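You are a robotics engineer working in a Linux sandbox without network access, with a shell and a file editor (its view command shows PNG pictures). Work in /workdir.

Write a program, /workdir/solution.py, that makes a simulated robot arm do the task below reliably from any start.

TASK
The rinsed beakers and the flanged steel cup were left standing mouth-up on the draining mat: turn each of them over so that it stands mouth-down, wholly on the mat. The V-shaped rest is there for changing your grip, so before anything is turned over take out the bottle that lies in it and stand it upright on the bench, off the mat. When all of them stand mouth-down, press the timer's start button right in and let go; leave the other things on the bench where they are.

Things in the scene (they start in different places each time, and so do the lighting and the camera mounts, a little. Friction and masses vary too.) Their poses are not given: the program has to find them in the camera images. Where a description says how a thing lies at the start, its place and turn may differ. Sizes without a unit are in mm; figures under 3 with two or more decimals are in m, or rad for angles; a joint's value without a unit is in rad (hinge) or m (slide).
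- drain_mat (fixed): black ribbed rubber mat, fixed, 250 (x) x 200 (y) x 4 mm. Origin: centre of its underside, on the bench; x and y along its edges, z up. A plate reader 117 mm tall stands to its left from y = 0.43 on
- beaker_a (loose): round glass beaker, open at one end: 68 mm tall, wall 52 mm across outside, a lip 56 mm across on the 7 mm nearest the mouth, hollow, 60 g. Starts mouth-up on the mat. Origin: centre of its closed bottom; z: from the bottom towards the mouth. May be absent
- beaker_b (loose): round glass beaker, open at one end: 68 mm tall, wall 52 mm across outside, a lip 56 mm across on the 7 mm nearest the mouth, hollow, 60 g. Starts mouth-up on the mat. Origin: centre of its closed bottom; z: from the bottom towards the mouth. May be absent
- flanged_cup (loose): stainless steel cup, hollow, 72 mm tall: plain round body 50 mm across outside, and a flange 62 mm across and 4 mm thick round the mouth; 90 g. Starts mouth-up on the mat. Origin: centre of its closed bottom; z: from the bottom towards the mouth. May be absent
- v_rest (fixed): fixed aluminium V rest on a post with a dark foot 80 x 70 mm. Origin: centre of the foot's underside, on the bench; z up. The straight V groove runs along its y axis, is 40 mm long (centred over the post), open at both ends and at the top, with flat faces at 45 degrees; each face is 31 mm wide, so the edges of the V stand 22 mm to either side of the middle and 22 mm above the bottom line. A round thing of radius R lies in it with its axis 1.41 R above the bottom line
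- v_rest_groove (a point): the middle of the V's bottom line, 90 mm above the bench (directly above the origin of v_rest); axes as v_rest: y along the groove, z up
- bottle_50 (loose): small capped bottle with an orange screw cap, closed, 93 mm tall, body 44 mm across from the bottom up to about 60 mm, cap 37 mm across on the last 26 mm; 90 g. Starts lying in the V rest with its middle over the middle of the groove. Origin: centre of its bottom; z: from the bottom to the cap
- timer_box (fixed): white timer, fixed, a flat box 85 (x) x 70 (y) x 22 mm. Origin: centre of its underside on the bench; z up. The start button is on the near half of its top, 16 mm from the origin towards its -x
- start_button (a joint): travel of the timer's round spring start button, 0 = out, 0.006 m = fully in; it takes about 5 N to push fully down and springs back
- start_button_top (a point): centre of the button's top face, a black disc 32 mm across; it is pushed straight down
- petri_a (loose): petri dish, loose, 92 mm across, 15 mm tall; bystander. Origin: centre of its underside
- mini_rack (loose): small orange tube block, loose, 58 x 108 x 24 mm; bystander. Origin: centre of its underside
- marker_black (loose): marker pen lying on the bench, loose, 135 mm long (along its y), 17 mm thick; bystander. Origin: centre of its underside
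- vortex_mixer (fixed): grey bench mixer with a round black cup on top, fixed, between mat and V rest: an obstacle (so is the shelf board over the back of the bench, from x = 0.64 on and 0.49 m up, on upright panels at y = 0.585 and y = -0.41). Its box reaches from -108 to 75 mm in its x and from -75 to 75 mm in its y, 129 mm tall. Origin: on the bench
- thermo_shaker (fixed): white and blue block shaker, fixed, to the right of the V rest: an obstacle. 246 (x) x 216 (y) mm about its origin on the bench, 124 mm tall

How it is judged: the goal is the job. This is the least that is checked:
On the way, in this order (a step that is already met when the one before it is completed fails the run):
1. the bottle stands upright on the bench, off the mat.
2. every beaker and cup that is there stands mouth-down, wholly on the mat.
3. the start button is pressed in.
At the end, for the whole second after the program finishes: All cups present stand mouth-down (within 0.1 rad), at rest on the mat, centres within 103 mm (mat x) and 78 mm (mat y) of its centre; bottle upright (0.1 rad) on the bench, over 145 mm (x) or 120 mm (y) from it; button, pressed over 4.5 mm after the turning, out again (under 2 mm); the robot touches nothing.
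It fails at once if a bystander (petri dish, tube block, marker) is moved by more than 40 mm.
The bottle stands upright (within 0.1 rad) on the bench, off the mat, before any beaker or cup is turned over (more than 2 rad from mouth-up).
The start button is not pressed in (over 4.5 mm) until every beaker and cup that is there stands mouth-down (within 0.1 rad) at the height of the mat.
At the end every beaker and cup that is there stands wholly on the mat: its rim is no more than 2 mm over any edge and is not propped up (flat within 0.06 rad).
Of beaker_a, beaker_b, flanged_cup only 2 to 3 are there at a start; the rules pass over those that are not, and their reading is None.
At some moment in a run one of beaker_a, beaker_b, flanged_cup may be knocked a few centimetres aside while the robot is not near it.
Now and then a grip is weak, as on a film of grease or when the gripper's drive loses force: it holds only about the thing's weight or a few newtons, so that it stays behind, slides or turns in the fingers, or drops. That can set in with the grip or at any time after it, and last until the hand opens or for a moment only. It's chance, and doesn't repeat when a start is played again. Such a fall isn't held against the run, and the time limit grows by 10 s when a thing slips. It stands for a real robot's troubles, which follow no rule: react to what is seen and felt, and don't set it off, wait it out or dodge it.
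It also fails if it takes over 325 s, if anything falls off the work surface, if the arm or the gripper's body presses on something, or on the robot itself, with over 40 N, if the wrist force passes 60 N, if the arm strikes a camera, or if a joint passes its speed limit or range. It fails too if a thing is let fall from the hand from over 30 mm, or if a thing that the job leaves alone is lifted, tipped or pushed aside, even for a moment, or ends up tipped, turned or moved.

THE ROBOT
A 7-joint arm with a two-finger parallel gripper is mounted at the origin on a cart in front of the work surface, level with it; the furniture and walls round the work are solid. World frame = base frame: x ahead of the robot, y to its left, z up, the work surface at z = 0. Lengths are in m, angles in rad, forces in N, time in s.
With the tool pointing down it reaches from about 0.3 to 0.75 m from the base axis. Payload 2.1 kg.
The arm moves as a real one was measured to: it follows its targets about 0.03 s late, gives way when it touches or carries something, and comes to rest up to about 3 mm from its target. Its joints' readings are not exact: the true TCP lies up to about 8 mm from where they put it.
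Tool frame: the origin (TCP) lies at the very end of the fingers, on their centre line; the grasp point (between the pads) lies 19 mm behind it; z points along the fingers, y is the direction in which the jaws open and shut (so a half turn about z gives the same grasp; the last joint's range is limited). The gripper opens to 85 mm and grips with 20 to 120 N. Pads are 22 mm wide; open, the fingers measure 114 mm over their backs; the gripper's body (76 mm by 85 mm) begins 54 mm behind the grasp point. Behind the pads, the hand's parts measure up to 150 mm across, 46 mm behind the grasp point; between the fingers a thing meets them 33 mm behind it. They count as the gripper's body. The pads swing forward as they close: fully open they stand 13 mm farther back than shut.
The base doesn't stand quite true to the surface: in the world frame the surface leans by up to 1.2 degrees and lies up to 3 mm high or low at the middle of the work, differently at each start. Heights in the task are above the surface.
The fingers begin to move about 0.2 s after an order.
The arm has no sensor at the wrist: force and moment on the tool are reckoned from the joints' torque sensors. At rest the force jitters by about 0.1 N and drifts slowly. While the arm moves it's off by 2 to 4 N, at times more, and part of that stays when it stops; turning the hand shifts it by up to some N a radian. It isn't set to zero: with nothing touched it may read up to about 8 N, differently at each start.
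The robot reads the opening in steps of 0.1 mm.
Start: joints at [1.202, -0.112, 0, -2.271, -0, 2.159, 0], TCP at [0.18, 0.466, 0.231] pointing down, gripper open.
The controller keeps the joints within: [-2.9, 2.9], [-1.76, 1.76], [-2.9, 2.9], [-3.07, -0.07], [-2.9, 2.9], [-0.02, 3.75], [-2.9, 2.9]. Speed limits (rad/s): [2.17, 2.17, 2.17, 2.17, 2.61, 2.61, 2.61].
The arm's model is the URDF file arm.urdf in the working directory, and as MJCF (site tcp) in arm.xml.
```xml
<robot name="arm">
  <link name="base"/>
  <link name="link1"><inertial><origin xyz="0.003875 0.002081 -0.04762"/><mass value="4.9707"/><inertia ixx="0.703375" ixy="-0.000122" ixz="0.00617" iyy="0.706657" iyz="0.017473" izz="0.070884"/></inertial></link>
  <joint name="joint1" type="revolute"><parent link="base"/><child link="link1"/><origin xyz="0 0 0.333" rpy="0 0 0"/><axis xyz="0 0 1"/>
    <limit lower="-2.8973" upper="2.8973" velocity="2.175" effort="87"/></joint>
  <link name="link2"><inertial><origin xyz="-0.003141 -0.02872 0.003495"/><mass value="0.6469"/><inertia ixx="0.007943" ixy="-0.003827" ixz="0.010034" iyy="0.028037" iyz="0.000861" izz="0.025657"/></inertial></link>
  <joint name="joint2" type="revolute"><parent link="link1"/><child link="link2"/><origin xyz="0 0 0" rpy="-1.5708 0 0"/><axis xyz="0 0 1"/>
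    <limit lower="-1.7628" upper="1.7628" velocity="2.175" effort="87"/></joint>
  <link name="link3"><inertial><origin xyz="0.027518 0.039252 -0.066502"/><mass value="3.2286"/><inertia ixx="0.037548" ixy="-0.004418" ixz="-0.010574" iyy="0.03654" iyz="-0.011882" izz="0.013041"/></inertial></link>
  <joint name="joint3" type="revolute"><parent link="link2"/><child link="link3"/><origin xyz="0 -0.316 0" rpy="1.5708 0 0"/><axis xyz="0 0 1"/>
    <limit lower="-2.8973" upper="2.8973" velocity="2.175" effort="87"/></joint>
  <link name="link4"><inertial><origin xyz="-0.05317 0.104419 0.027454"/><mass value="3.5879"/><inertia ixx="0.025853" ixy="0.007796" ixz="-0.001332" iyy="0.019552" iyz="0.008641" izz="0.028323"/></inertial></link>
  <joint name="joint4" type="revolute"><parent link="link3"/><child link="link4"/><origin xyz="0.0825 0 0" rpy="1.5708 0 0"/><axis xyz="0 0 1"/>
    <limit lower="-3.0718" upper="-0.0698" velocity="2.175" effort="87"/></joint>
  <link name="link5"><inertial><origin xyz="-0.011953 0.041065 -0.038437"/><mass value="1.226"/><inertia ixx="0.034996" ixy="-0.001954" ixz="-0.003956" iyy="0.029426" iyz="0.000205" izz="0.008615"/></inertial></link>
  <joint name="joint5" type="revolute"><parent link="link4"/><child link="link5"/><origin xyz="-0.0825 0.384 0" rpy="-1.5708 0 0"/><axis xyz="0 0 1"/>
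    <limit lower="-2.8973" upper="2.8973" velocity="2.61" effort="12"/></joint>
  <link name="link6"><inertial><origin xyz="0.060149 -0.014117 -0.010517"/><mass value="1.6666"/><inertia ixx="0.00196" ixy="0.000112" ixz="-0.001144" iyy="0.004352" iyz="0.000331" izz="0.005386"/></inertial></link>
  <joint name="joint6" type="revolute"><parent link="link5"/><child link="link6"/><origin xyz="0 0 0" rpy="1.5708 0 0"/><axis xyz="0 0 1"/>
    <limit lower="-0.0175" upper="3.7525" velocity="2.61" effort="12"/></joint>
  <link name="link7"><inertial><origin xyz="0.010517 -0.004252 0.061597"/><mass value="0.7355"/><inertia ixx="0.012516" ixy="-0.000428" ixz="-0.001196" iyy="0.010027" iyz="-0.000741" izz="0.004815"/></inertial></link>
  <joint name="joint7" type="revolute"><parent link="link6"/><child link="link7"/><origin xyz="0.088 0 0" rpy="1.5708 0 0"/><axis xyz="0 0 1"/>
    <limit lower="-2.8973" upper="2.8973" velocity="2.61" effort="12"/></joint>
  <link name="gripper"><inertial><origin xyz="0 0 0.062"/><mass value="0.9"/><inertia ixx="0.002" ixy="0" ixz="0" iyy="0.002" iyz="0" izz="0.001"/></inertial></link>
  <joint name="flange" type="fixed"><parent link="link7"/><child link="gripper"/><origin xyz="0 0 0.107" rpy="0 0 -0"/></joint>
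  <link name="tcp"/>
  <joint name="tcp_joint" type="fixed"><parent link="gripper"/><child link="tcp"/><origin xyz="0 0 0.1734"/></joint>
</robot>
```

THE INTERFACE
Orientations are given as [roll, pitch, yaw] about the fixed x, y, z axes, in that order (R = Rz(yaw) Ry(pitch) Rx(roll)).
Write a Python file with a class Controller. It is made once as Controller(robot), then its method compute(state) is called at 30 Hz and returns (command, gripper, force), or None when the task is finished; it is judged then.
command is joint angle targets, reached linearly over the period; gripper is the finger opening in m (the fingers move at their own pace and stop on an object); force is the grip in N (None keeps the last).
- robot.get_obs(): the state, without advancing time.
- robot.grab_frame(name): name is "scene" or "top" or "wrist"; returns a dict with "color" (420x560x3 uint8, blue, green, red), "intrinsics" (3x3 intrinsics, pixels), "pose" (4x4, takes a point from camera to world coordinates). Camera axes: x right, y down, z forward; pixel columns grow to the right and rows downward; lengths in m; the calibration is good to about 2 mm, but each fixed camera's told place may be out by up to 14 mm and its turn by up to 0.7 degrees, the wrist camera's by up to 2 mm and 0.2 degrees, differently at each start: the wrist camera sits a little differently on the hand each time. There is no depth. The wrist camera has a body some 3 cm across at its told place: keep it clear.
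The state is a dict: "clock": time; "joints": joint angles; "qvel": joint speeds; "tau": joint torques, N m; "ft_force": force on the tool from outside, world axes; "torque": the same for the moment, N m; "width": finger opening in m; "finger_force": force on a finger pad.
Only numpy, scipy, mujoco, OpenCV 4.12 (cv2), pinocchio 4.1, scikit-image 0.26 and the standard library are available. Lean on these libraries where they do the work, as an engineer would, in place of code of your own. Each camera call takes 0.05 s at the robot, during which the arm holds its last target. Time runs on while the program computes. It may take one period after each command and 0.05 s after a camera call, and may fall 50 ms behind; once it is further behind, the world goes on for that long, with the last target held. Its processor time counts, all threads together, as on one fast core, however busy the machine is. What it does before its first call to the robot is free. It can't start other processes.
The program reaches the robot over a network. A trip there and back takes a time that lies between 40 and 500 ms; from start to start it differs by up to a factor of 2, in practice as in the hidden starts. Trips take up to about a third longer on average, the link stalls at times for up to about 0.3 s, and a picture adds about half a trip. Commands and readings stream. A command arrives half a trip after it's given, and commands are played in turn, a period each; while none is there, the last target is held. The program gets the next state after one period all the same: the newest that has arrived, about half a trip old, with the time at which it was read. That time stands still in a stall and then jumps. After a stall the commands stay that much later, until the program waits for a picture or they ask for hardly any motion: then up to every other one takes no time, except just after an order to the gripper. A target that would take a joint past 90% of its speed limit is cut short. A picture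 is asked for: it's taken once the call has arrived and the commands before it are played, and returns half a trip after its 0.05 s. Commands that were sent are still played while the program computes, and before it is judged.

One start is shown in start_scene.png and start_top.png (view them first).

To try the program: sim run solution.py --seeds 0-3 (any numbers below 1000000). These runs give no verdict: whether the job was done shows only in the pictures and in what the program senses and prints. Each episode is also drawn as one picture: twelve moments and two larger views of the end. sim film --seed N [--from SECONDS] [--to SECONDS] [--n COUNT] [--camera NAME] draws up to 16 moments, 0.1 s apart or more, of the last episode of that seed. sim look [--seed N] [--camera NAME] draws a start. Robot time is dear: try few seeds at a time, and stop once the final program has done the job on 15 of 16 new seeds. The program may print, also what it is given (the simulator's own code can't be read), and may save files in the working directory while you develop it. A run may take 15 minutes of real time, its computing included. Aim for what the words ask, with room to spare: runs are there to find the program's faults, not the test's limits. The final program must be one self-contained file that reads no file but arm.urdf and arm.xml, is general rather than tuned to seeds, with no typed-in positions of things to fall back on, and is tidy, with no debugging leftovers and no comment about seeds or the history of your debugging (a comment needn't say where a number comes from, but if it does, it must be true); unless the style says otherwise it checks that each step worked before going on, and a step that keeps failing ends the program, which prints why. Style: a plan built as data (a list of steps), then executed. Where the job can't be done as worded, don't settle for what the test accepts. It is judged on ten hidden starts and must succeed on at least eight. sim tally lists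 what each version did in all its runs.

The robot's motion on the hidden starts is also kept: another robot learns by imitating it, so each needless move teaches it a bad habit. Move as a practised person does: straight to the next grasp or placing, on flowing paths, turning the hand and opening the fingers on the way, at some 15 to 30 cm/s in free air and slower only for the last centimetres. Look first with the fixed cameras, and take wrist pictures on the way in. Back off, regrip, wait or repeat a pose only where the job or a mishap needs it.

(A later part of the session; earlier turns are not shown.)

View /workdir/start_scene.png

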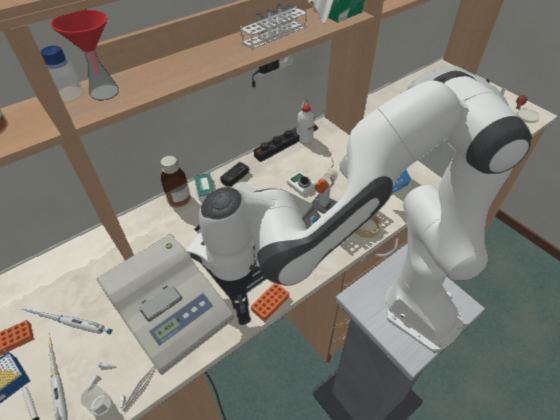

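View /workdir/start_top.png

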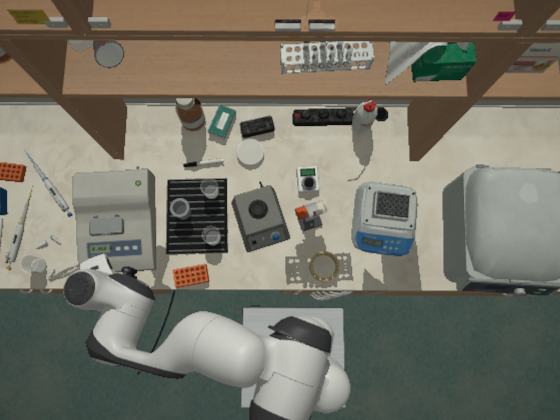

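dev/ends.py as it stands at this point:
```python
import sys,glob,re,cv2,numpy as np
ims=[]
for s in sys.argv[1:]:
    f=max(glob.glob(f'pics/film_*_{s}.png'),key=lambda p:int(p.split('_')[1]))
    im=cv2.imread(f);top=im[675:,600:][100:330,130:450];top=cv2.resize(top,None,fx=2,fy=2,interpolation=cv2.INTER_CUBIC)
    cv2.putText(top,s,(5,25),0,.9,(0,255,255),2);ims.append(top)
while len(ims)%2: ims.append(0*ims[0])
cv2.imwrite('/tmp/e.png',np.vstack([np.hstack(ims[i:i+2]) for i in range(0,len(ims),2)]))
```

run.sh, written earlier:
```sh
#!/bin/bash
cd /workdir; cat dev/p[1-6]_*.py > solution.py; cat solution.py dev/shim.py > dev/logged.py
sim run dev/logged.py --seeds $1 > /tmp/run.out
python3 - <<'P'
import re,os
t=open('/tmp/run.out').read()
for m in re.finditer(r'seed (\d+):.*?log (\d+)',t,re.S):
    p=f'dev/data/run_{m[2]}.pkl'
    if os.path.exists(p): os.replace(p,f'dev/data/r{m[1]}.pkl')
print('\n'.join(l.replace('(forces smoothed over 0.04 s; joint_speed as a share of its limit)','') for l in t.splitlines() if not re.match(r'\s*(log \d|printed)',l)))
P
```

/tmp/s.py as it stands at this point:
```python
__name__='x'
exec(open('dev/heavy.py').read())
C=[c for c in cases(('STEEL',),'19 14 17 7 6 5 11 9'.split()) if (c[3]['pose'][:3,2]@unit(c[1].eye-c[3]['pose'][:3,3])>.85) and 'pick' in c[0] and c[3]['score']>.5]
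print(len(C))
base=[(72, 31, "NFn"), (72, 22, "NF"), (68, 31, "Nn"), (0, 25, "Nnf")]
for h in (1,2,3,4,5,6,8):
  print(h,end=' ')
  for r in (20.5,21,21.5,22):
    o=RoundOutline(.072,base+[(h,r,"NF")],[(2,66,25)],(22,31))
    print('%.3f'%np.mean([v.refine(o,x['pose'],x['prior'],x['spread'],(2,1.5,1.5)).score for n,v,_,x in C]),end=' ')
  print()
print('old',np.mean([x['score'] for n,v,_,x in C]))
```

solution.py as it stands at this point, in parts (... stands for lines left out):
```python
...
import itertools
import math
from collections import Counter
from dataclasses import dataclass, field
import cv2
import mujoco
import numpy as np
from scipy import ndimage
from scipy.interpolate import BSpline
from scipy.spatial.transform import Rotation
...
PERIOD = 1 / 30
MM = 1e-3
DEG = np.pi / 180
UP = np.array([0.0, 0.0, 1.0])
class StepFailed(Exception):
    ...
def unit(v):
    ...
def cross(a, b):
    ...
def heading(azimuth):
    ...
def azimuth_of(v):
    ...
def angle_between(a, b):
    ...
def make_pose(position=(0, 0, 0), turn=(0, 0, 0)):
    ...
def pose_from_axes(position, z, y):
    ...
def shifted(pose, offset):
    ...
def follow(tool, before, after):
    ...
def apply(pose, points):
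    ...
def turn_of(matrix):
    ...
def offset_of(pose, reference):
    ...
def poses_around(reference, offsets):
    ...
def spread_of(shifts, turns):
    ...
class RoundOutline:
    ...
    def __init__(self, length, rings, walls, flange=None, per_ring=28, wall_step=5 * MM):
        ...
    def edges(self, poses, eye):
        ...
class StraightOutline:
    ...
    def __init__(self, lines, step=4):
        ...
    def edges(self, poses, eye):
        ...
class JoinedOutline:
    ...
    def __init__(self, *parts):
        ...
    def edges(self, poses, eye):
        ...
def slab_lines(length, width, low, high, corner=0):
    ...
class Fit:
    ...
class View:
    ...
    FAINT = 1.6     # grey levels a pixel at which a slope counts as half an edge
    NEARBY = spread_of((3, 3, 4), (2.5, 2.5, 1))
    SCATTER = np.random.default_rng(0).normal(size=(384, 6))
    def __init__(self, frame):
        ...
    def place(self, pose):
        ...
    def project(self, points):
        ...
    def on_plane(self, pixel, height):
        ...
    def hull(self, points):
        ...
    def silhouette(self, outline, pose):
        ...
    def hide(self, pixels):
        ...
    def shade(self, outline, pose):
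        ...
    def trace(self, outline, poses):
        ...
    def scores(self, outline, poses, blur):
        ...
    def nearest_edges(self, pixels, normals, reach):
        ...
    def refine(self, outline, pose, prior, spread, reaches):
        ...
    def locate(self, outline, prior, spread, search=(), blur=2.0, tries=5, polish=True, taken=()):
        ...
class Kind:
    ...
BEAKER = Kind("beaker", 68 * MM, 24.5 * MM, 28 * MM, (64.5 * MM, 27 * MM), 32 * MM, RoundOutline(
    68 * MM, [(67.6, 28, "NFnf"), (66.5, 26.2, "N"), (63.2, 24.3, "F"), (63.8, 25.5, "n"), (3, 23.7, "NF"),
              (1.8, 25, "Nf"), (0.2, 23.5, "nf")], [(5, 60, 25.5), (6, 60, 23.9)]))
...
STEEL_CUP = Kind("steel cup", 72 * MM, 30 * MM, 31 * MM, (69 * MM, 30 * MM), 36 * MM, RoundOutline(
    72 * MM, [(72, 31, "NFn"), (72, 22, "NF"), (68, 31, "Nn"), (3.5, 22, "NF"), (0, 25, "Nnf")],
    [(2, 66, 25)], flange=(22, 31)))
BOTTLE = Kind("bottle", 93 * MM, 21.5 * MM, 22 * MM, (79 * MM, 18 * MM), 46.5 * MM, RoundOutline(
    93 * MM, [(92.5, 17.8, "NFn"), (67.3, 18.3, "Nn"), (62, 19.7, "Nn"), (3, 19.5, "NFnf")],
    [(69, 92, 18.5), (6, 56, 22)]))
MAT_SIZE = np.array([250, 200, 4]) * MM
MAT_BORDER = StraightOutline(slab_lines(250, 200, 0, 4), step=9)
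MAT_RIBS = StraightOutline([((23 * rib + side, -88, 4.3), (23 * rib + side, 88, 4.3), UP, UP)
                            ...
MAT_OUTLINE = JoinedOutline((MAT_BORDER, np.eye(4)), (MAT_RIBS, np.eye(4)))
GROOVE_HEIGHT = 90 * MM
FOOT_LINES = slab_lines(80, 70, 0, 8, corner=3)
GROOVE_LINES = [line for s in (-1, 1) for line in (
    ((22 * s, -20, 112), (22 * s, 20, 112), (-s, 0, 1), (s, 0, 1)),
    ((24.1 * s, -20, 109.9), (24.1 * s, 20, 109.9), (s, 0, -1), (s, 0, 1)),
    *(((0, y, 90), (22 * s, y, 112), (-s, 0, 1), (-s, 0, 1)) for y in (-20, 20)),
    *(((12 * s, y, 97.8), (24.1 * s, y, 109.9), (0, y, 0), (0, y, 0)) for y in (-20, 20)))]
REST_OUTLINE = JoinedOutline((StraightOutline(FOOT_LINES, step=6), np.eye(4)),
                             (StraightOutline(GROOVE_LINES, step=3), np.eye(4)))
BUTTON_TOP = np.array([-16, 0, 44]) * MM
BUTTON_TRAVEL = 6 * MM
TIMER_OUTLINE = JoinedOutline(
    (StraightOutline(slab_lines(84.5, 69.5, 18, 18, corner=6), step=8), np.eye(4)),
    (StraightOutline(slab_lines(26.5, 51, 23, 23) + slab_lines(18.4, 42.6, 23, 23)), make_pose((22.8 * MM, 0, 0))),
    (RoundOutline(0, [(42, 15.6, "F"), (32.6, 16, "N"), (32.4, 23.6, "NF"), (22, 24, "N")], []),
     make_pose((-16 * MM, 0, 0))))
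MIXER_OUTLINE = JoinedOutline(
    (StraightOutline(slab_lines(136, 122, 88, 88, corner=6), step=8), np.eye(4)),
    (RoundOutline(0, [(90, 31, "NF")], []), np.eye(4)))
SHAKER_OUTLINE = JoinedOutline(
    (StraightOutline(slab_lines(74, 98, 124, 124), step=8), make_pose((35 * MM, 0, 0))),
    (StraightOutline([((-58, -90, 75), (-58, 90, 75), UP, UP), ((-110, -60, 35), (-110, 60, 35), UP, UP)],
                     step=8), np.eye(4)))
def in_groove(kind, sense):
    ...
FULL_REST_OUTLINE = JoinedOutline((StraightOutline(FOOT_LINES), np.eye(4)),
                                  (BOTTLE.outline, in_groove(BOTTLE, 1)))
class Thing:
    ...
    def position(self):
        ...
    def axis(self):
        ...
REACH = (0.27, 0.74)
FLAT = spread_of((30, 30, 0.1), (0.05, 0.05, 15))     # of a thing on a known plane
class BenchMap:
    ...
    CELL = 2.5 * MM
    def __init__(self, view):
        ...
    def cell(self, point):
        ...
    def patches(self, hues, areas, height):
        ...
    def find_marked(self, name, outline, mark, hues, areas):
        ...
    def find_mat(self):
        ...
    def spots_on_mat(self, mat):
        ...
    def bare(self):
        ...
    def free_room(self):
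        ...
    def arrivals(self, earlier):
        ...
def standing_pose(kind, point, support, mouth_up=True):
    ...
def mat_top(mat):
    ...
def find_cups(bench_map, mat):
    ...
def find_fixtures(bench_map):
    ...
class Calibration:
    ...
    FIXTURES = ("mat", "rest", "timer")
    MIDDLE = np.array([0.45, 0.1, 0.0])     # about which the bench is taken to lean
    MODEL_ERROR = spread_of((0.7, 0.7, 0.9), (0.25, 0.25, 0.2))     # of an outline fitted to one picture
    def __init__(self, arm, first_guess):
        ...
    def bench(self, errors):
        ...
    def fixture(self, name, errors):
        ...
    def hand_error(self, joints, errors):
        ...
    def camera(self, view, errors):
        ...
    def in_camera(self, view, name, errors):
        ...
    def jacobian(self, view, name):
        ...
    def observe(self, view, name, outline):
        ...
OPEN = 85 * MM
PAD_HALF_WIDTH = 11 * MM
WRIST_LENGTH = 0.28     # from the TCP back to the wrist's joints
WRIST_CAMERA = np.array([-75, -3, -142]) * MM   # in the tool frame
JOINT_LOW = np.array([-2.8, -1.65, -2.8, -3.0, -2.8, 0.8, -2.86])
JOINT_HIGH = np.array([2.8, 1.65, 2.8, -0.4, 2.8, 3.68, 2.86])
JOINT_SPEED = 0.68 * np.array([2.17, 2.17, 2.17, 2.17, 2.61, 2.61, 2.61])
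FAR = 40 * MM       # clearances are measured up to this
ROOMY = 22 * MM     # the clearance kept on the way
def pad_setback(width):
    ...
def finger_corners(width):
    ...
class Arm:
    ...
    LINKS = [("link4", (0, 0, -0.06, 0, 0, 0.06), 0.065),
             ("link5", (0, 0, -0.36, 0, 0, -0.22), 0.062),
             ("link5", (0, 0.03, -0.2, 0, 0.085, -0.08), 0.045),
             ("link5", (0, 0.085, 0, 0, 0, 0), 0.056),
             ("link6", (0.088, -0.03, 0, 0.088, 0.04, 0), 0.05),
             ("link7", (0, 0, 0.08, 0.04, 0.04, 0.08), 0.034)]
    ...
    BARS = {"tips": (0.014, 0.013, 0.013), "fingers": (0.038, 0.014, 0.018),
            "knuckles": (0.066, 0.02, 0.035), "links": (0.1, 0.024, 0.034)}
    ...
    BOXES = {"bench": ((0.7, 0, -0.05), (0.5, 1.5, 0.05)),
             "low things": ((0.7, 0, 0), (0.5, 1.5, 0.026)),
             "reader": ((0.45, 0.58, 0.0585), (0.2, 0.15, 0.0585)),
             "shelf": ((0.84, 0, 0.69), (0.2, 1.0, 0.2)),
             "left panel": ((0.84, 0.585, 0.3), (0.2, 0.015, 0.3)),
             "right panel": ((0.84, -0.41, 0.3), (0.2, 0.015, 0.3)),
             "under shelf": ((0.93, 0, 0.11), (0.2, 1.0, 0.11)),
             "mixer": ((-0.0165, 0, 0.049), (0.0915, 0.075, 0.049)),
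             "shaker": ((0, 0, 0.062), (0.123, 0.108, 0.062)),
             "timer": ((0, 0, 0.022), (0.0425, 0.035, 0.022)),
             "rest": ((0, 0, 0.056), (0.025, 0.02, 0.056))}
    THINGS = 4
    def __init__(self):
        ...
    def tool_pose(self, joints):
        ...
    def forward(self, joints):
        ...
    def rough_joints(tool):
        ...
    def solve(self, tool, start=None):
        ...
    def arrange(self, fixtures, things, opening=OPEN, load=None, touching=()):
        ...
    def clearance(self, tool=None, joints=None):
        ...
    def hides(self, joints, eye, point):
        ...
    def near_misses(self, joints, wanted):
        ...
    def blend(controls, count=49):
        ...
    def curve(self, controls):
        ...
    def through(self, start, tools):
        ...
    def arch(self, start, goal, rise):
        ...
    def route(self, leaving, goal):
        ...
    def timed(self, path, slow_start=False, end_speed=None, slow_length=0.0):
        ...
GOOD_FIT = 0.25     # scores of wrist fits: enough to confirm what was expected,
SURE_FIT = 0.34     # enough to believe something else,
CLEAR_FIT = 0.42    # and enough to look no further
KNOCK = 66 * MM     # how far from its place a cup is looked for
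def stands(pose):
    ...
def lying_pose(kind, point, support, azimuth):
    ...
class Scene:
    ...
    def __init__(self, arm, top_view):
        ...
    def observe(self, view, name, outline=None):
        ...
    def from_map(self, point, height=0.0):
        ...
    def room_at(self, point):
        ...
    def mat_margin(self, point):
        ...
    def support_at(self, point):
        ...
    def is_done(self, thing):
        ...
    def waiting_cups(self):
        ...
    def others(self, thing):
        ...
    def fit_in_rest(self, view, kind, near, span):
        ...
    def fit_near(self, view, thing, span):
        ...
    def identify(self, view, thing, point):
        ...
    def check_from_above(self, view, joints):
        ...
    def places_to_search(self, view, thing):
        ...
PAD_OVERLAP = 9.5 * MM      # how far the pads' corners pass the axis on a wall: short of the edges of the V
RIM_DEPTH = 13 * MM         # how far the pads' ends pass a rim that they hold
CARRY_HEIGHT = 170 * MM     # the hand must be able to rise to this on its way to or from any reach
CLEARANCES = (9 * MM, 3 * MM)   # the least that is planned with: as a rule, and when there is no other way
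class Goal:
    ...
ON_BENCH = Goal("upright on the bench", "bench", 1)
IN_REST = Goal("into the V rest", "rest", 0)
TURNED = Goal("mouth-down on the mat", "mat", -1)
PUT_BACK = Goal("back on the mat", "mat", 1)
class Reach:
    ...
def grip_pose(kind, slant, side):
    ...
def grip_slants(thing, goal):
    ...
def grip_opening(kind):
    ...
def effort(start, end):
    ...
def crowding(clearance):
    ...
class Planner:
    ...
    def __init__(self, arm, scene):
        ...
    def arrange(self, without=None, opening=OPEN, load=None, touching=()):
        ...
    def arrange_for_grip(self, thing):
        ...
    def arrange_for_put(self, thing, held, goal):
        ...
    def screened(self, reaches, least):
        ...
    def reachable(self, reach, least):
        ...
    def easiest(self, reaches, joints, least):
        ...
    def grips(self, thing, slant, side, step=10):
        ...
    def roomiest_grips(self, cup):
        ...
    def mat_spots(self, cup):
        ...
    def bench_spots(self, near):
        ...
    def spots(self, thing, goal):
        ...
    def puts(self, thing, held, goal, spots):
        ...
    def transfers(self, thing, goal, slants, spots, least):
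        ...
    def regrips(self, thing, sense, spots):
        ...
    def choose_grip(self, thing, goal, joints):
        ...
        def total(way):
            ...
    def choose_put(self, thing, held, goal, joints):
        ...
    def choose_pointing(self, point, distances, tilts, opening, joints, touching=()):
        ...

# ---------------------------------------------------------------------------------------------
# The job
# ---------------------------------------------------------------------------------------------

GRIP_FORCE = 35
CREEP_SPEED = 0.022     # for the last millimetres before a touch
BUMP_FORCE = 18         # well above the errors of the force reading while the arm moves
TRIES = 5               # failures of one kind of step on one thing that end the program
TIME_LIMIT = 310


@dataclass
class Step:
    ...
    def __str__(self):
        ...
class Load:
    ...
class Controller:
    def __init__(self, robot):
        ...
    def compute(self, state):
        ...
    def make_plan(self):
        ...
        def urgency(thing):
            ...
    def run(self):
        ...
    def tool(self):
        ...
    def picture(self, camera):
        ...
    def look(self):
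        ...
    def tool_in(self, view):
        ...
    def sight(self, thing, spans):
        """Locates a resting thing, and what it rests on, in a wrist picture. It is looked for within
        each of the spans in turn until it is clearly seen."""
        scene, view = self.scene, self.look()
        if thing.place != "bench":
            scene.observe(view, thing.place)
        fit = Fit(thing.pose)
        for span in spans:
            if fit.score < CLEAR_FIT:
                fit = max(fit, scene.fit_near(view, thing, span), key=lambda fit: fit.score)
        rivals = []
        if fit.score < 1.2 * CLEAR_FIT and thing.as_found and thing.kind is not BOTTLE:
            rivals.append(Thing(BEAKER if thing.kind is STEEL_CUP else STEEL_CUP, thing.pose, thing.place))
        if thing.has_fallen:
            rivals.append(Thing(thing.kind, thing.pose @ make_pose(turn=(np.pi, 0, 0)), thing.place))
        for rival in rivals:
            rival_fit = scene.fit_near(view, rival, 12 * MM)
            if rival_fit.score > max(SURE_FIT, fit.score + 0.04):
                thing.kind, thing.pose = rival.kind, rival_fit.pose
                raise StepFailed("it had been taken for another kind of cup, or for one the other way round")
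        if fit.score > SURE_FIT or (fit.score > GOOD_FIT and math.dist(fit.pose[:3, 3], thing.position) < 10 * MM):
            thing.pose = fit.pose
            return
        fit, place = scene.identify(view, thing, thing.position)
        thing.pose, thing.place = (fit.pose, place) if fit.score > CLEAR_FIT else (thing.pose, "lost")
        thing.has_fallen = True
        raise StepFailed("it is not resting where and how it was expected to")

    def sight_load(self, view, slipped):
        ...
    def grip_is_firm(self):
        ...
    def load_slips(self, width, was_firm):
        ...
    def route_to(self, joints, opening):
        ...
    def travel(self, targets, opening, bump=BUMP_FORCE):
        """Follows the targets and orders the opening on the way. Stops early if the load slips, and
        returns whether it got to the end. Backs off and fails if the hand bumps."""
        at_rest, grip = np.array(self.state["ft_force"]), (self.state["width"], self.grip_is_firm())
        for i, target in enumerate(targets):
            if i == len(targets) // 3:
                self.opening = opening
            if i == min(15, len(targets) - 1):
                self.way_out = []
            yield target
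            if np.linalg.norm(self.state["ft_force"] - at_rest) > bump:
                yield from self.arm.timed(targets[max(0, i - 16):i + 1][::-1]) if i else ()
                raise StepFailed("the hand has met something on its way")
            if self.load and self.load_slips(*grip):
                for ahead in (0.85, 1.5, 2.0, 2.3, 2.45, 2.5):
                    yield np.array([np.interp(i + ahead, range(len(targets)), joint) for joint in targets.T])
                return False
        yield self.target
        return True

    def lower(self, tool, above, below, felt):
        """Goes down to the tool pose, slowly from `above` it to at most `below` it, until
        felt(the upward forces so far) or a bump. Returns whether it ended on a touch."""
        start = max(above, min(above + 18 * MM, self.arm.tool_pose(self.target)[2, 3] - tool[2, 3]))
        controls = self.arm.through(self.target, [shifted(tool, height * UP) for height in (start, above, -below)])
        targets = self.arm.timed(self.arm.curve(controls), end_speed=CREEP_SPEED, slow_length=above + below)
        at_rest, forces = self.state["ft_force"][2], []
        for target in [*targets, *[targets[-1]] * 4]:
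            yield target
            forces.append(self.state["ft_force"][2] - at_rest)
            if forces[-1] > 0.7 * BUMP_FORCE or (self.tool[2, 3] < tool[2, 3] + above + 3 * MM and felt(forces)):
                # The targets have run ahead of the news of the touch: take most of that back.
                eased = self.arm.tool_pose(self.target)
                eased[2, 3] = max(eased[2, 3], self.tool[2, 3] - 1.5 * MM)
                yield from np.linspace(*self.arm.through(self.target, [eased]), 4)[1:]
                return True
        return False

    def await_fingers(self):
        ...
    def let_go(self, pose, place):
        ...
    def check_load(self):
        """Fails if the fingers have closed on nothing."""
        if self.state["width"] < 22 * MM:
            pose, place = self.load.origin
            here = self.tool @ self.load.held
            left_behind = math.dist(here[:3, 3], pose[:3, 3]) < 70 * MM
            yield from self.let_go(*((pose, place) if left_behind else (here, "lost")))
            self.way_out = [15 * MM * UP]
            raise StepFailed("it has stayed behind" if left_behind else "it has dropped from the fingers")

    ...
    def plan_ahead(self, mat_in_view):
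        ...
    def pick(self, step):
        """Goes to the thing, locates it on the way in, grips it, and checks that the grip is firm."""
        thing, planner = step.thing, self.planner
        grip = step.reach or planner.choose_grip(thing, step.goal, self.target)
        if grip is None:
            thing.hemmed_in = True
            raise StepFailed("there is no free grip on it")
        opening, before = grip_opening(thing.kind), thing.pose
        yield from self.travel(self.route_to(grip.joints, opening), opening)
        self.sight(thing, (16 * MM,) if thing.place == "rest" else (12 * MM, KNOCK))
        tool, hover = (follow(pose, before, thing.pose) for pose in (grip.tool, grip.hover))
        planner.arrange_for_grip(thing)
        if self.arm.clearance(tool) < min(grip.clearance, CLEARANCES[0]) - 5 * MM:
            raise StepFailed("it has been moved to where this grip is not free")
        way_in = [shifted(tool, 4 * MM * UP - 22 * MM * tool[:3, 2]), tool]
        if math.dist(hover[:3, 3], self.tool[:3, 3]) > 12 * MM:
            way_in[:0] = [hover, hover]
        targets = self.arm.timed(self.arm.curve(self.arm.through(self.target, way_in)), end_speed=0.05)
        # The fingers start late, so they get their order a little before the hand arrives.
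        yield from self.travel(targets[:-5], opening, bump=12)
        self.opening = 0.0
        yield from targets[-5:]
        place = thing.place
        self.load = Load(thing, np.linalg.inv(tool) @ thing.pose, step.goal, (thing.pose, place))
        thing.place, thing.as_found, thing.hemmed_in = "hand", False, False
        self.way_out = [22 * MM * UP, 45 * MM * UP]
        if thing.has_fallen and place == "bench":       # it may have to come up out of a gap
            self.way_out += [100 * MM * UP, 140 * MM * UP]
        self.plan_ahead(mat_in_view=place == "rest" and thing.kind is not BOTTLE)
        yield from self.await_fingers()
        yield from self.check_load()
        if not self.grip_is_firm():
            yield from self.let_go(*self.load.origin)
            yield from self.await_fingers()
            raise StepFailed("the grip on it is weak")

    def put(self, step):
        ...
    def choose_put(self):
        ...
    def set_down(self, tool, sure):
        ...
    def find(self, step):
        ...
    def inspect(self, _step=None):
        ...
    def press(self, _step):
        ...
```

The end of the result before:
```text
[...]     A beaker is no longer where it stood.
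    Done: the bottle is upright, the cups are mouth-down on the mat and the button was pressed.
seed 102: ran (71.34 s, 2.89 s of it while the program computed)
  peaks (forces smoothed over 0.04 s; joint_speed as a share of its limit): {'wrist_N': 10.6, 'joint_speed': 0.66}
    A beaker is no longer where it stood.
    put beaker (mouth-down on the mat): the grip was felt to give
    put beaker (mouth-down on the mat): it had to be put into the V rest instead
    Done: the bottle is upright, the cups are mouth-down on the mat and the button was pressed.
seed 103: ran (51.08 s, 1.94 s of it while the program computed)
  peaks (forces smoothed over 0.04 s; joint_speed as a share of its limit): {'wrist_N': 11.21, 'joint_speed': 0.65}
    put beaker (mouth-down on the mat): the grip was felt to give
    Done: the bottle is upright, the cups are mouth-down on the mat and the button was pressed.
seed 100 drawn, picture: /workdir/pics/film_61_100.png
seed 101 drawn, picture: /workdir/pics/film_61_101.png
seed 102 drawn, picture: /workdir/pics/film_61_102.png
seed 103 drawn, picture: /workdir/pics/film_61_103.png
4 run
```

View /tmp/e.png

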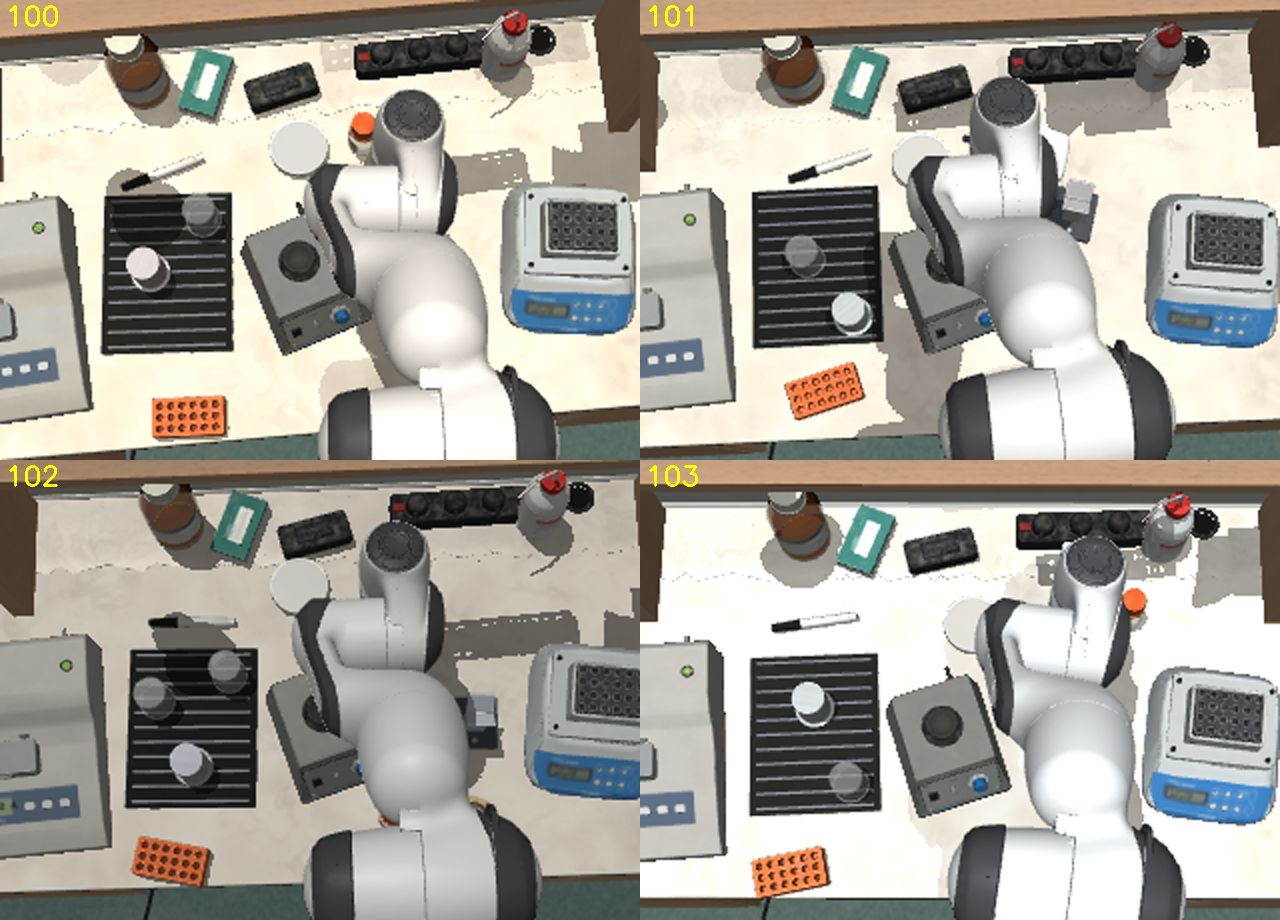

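```bash
cd /workdir && sim run solution.py --seeds 104-107 | grep -v printed | sed 's/(forces smoothed.*limit)//' | tee /tmp/v2.out; sim film --seed 101 --from 0 --to 43.5 --n 2 --camera top; python3 -c "
import cv2,glob;f=sorted(glob.glob('pics/part_*_101.png'))[-1];print(f,cv2.imread(f).shape)"
```

```text
seed 104: ran (67.5 s, 2.54 s of it while the program computed)
  peaks : {'wrist_N': 21.05, 'joint_speed': 0.64}
    put steel cup (mouth-down on the mat): the grip was felt to give
    A beaker is no longer where it stood.
    Done: the bottle is upright, the cups are mouth-down on the mat and the button was pressed.
seed 105: ran (52.67 s, 1.85 s of it while the program computed)
  peaks : {'wrist_N': 11.06, 'joint_speed': 0.62}
    pick beaker (mouth-down on the mat): the hand has met something on its way
    pick beaker (mouth-down on the mat): the hand has met something on its way
    A beaker is no longer where it stood.
    Done: the bottle is upright, the cups are mouth-down on the mat and the button was pressed.
seed 106: ran (61.23 s, 2.71 s of it while the program computed)
  peaks : {'wrist_N': 11.83, 'joint_speed': 0.68}
    put beaker (into the V rest): the grip was felt to give
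    pick beaker (mouth-down on the mat): it is not resting where and how it was expected to
    put beaker (mouth-down on the mat): the grip was felt to give
    A beaker is no longer where it stood.
    press: the beaker is no longer where it was put
    Done: the bottle is upright, the cups are mouth-down on the mat and the button was pressed.
seed 107: ran (76.75 s, 3.4 s of it while the program computed)
  peaks : {'wrist_N': 16.34, 'joint_speed': 0.66}
    put beaker (into the V rest): the grip was felt to give
    A beaker is no longer where it stood.
    press: the beaker is no longer where it was put
    Done: the bottle is upright, the cups are mouth-down on the mat and the button was pressed.
seed 104 drawn, picture: /workdir/pics/film_65_104.png
seed 105 drawn, picture: /workdir/pics/film_65_105.png
seed 106 drawn, picture: /workdir/pics/film_65_106.png
seed 107 drawn, picture: /workdir/pics/film_65_107.png
4 run
picture: /workdir/pics/part_1_101.png
pics/part_1_101.png (450, 1200, 3)
```

```bash
cd /workdir && python3 dev/ends.py 104 105 106 107; sim film --seed 106 --from 12 --to 26 --n 12 --camera wrist; dev/run.sh 105; cat > /tmp/f.py <<'P'
import pickle,numpy as np,sys
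for sd in [105]+list(range(3,12))+list(range(20,27)):
    L=pickle.load(open(f'dev/data/r{sd}.pkl','rb'));T=L['ticks'];t=np.array([s['clock'] for s,_,_ in T]);F=np.array([s['ft_force'] for s,_,_ in T])
    steps=[(c,n) for c,n in L['notes'] if n[0]=='>'];W=[f[2]['clock'] for f in L['frames'] if f[0]=='wrist'];out=[]
    for c,n in steps:
        e=min([w for w in W if w>c+.5],default=t[-1]);m=(t>=c)&(t<e)
        if m.sum()>5: d=np.linalg.norm(F[m]-F[m][0],axis=1);out.append((d.max(),np.sort(d)[-4],n[2:8],round(t[m][d.argmax()],1)))
    print(sd,['%.0f/%.0f %s %s'%o for o in sorted(out)[-3:]])
P
python3 /tmp/f.py
```

View /tmp/e.png

```text
picture: /workdir/pics/part_2_106.png
seed 105: ran (51.89 s, 2.02 s of it while the program computed)
  peaks : {'wrist_N': 22.58, 'joint_speed': 0.62}
    21.2 pick beaker (mouth-down on the mat): the hand has met something on its way
    47.4 A beaker is no longer where it stood.
    50.2 Done: the bottle is upright, the cups are mouth-down on the mat and the button was pressed.
    touch T+2.7 T+0.3 T+0.4 T+0.2 T+0.2 T-5.3
seed 105 drawn, picture: /workdir/pics/film_66_105.png
1 run
105 ['13/12 put be 34.0', '18/17 pick b 38.1', '19/18 pick b 20.9']
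3 ['8/4 pick b 58.7', '9/5 put be 44.0', '11/8 press 67.8']
4 ['12/6 put be 30.2', '16/9 put st 56.7', '18/6 put st 47.1']
5 ['12/12 pick b 53.6', '15/14 pick b 62.7', '16/16 pick b 21.2']
6 ['13/13 put be 56.8', '13/11 pick b 52.5', '20/9 put st 11.9']
7 ['8/7 put be 60.9', '9/7 pick b 56.2', '10/7 pick s 11.7']
8 ['13/12 put bo 7.3', '14/13 pick b 37.8', '14/13 put st 24.7']
9 ['10/4 put be 44.8', '10/9 pick s 35.9', '21/4 put st 63.8']
10 ['7/6 put bo 5.9', '9/4 put be 40.0', '9/6 put be 23.0']
11 ['10/6 put be 14.1', '11/11 put st 59.4', '19/7 put st 48.1']
20 ['12/11 pick s 20.3', '13/12 put be 41.2', '14/13 put st 24.7']
21 ['6/6 put be 31.7', '7/7 put bo 6.6', '8/5 pick s 10.2']
22 ['9/7 put be 23.2', '9/5 pick b 19.2', '10/10 put be 16.3']
23 ['12/11 pick b 2.8', '14/13 pick s 28.1', '14/14 put be 23.8']
24 ['8/7 pick b 46.0', '8/8 put be 59.4', '10/9 put be 23.4']
25 ['6/6 put be 42.2', '7/6 put bo 6.6', '7/4 pick b 36.4']
26 ['7/5 pick b 26.1', '13/9 put st 47.5', '14/10 put be 30.1']
```

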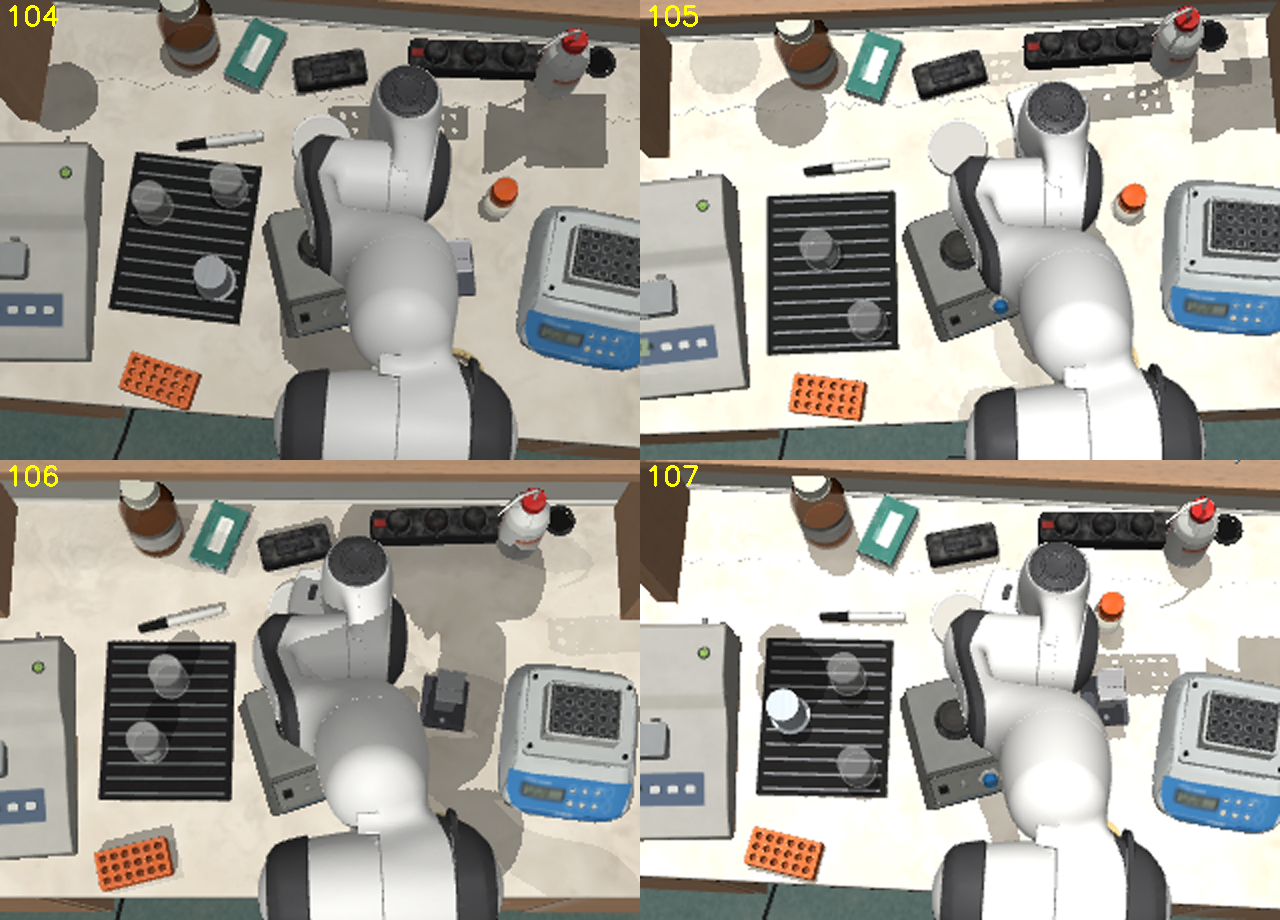

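```bash
cd /workdir && cat > /tmp/f.py <<'P'
import pickle,numpy as np,sys
R=[];Q=[]
for sd in [105]+list(range(3,27)):
    L=pickle.load(open(f'dev/data/r{sd}.pkl','rb'));T=L['ticks'];t=np.array([s['clock'] for s,_,_ in T]);F=np.array([s['ft_force'] for s,_,_ in T]);q=np.array([x for _,x,_ in T])
    steps=[(c,n) for c,n in L['notes'] if n[0]=='>'];W=[f[2]['clock'] for f in L['frames'] if f[0]=='wrist']
    for k,(c,n) in enumerate(steps):
        e=min([w for w in W if w>c+.5],default=t[-1]);I=np.flatnonzero((t>=c)&(t<e))
        if len(I)>12:
            d=[np.linalg.norm(F[i]-np.median(F[max(I[0],i-14):i+1],0)) for i in I];j=np.argmax(d);R.append((round(d[j],1),sd,n[2:9],int(j)))
        if n.startswith('> pick') and k+1<len(steps):
            I=np.flatnonzero((t>e)&(t<steps[k+1][0]));I=[i for i in I if T[i][2]>0]
            if len(I)>5: Q.append((round(max(np.linalg.norm(F[i]-np.median(F[max(I[0],i-14):i+1],0)) for i in I),1),sd))
print(len(R),*sorted(R)[-14:],sep='\n');print(len(Q),sorted(Q)[-6:])
P
python3 /tmp/f.py
```

View /workdir/pics/part_2_106.png

```text
360
(np.float64(10.8), 11, 'put bea', 9)
(np.float64(10.9), 15, 'pick be', 56)
(np.float64(11.3), 26, 'put ste', 49)
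(np.float64(12.6), 15, 'put bea', 8)
(np.float64(12.7), 4, 'put bea', 8)
(np.float64(13.5), 17, 'put bea', 8)
(np.float64(13.8), 4, 'put ste', 42)
(np.float64(15.0), 16, 'put bea', 43)
(np.float64(15.1), 26, 'put bea', 44)
(np.float64(16.7), 19, 'put ste', 8)
(np.float64(17.7), 4, 'put ste', 8)
(np.float64(18.4), 11, 'put ste', 8)
(np.float64(20.3), 6, 'put ste', 7)
(np.float64(20.5), 9, 'put ste', 7)
160 [(np.float64(4.5), 24), (np.float64(4.6), 3), (np.float64(4.6), 18), (np.float64(4.6), 21), (np.float64(4.8), 17), (np.float64(4.8), 24)]
```

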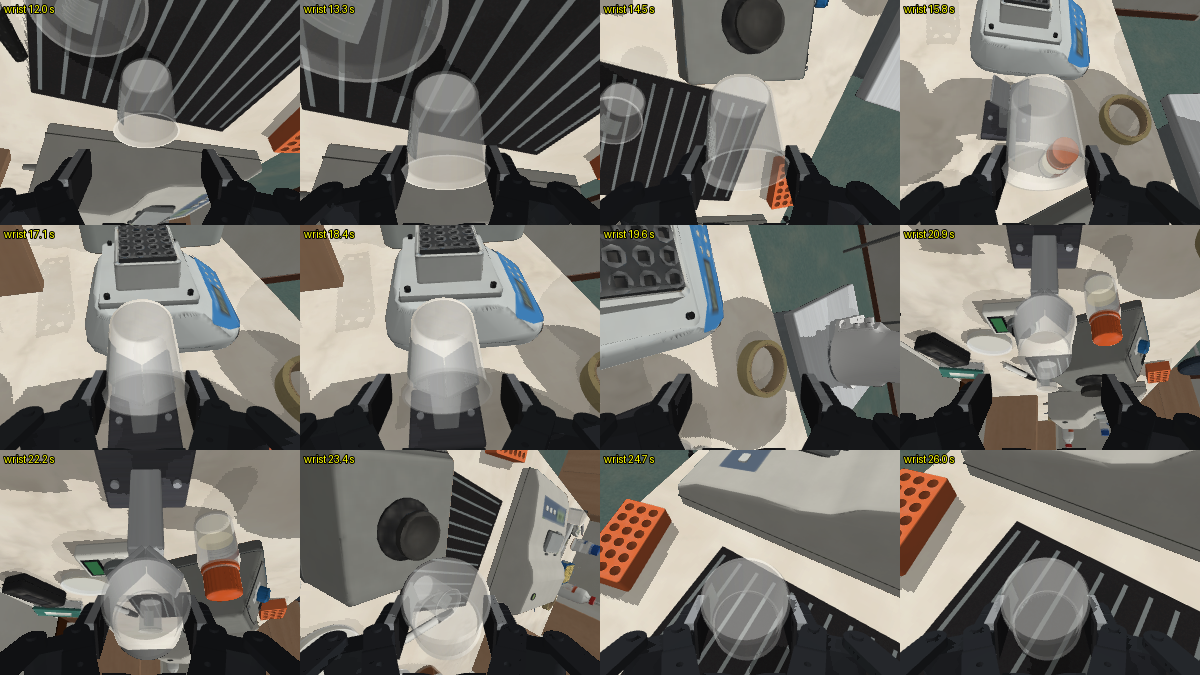

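```bash
cd /workdir && sim film --seed 106 --from 32.5 --to 42.4 --n 12 --camera wrist
```

View /workdir/pics/part_3_106.png

```text
picture: /workdir/pics/part_3_106.png
```

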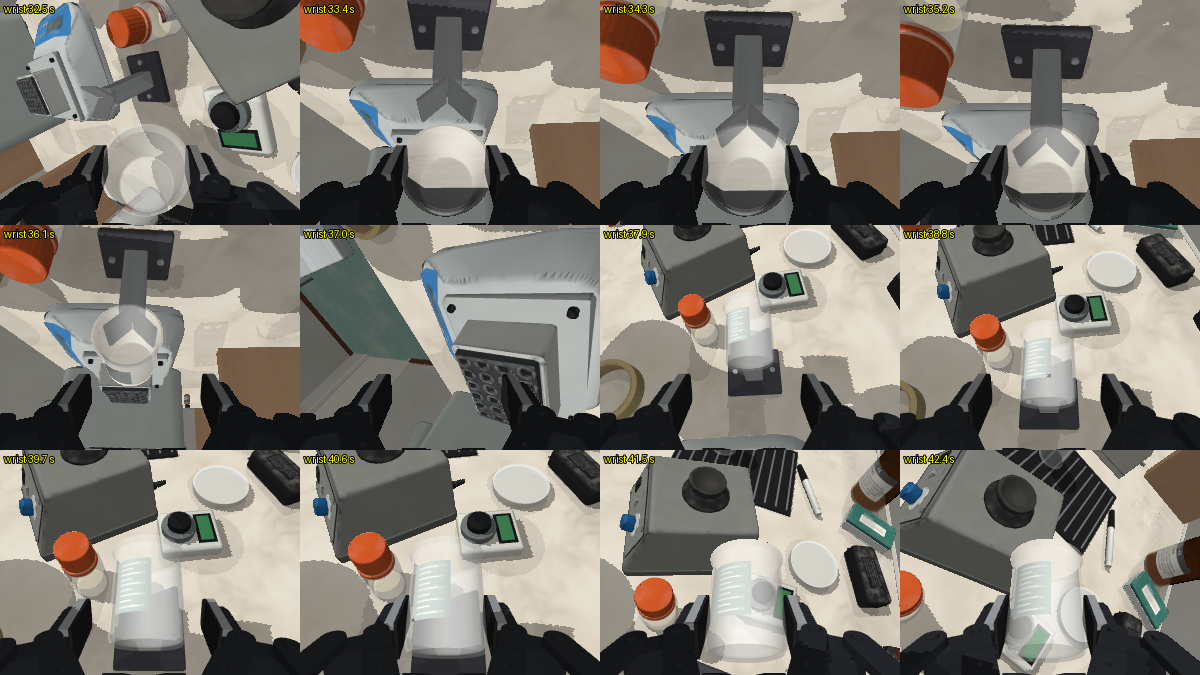

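```bash
cd /workdir && python3 - <<'P'
def sub(p,a,b):
    s=open(p).read();assert a in s,(p,a);open(p,'w').write(s.replace(a,b))
p='dev/p6_ctl.py'
sub(p,"BUMP_FORCE = 18         # well above the errors of the force reading while the arm moves","BUMP_FORCE = 20         # a sudden rise of the force reading that means a bump")
sub(p,'''        at_rest, grip = np.array(self.state["ft_force"]), (self.state["width"], self.grip_is_firm())
''','''        forces, grip = [], (self.state["width"], self.grip_is_firm())
''')
sub(p,'''            if np.linalg.norm(self.state["ft_force"] - at_rest) > bump:
''','''            forces.append(np.array(self.state["ft_force"]))
            # The reading drifts as the hand turns, so it is compared with that of the last moments.
            if np.linalg.norm(forces[-1] - np.median(forces[-15:], axis=0)) > bump:
''')
sub(p,"if forces[-1] > 0.7 * BUMP_FORCE or","if forces[-1] > 0.65 * BUMP_FORCE or")
sub(p,'''        fit, place = scene.identify(view, thing, thing.position)
''','''        fit, place = scene.identify(view, thing, thing.position)
        if fit.score < CLEAR_FIT and thing.place == "rest" and thing.kind is BEAKER and not thing.has_fallen:
            return      # glass can be too faint against the bench: the fingers will tell if it is where it was laid
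''')
sub(p,'''(16 * MM,) if thing.place == "rest" else''','''(14 * MM, 30 * MM) if thing.place == "rest" else''')
sub(p,'''            pose, place = self.load.origin
''','''            pose, place = self.load.origin
            self.load.thing.has_fallen = True
''')
P
cat dev/p[1-6]_*.py > solution.py; awk 'length>120{print FNR": "length}' solution.py
cat > /tmp/g.py <<'P'
__name__='x'
exec(open('dev/heavy.py').read())
# would the wider search in the V ever beat the near one with a wrong place?
for name,v,o,x in cases(('BEAKER','STEEL','BOTTLE'),[105]+list(range(3,27))):
    if abs(x['spread'][1,1]-2.5e-3**2)<1e-9 and 'pick' in name:
        f=[v.locate(o,x['prior'],x['spread'],[(0,.003,.003),(1,.006,.0015),(2,s,.0015)]) for s in (.014,.03)]
        if f[0].score<.42: print(name,*[f'{a.score:.2f} {offset_of(a.pose,x["prior"])[2]*1e3:.0f} |' for a in f])
P
python3 /tmp/g.py
```

```text
5: 8 pick bea mout w72 0.34 3 | 0.34 3 |
6:23 pick bea mout w72 0.41 5 | 0.41 5 |
10:15 pick bea mout w72 0.41 5 | 0.41 5 |
19:20 pick bea mout w72 0.23 -18 | 0.23 -18 |
21:16 pick bea mout w72 0.40 1 | 0.40 1 |
24:24 pick bea mout w72 0.41 5 | 0.41 5 |
26:28 pick bea mout w72 0.42 3 | 0.42 3 |
```

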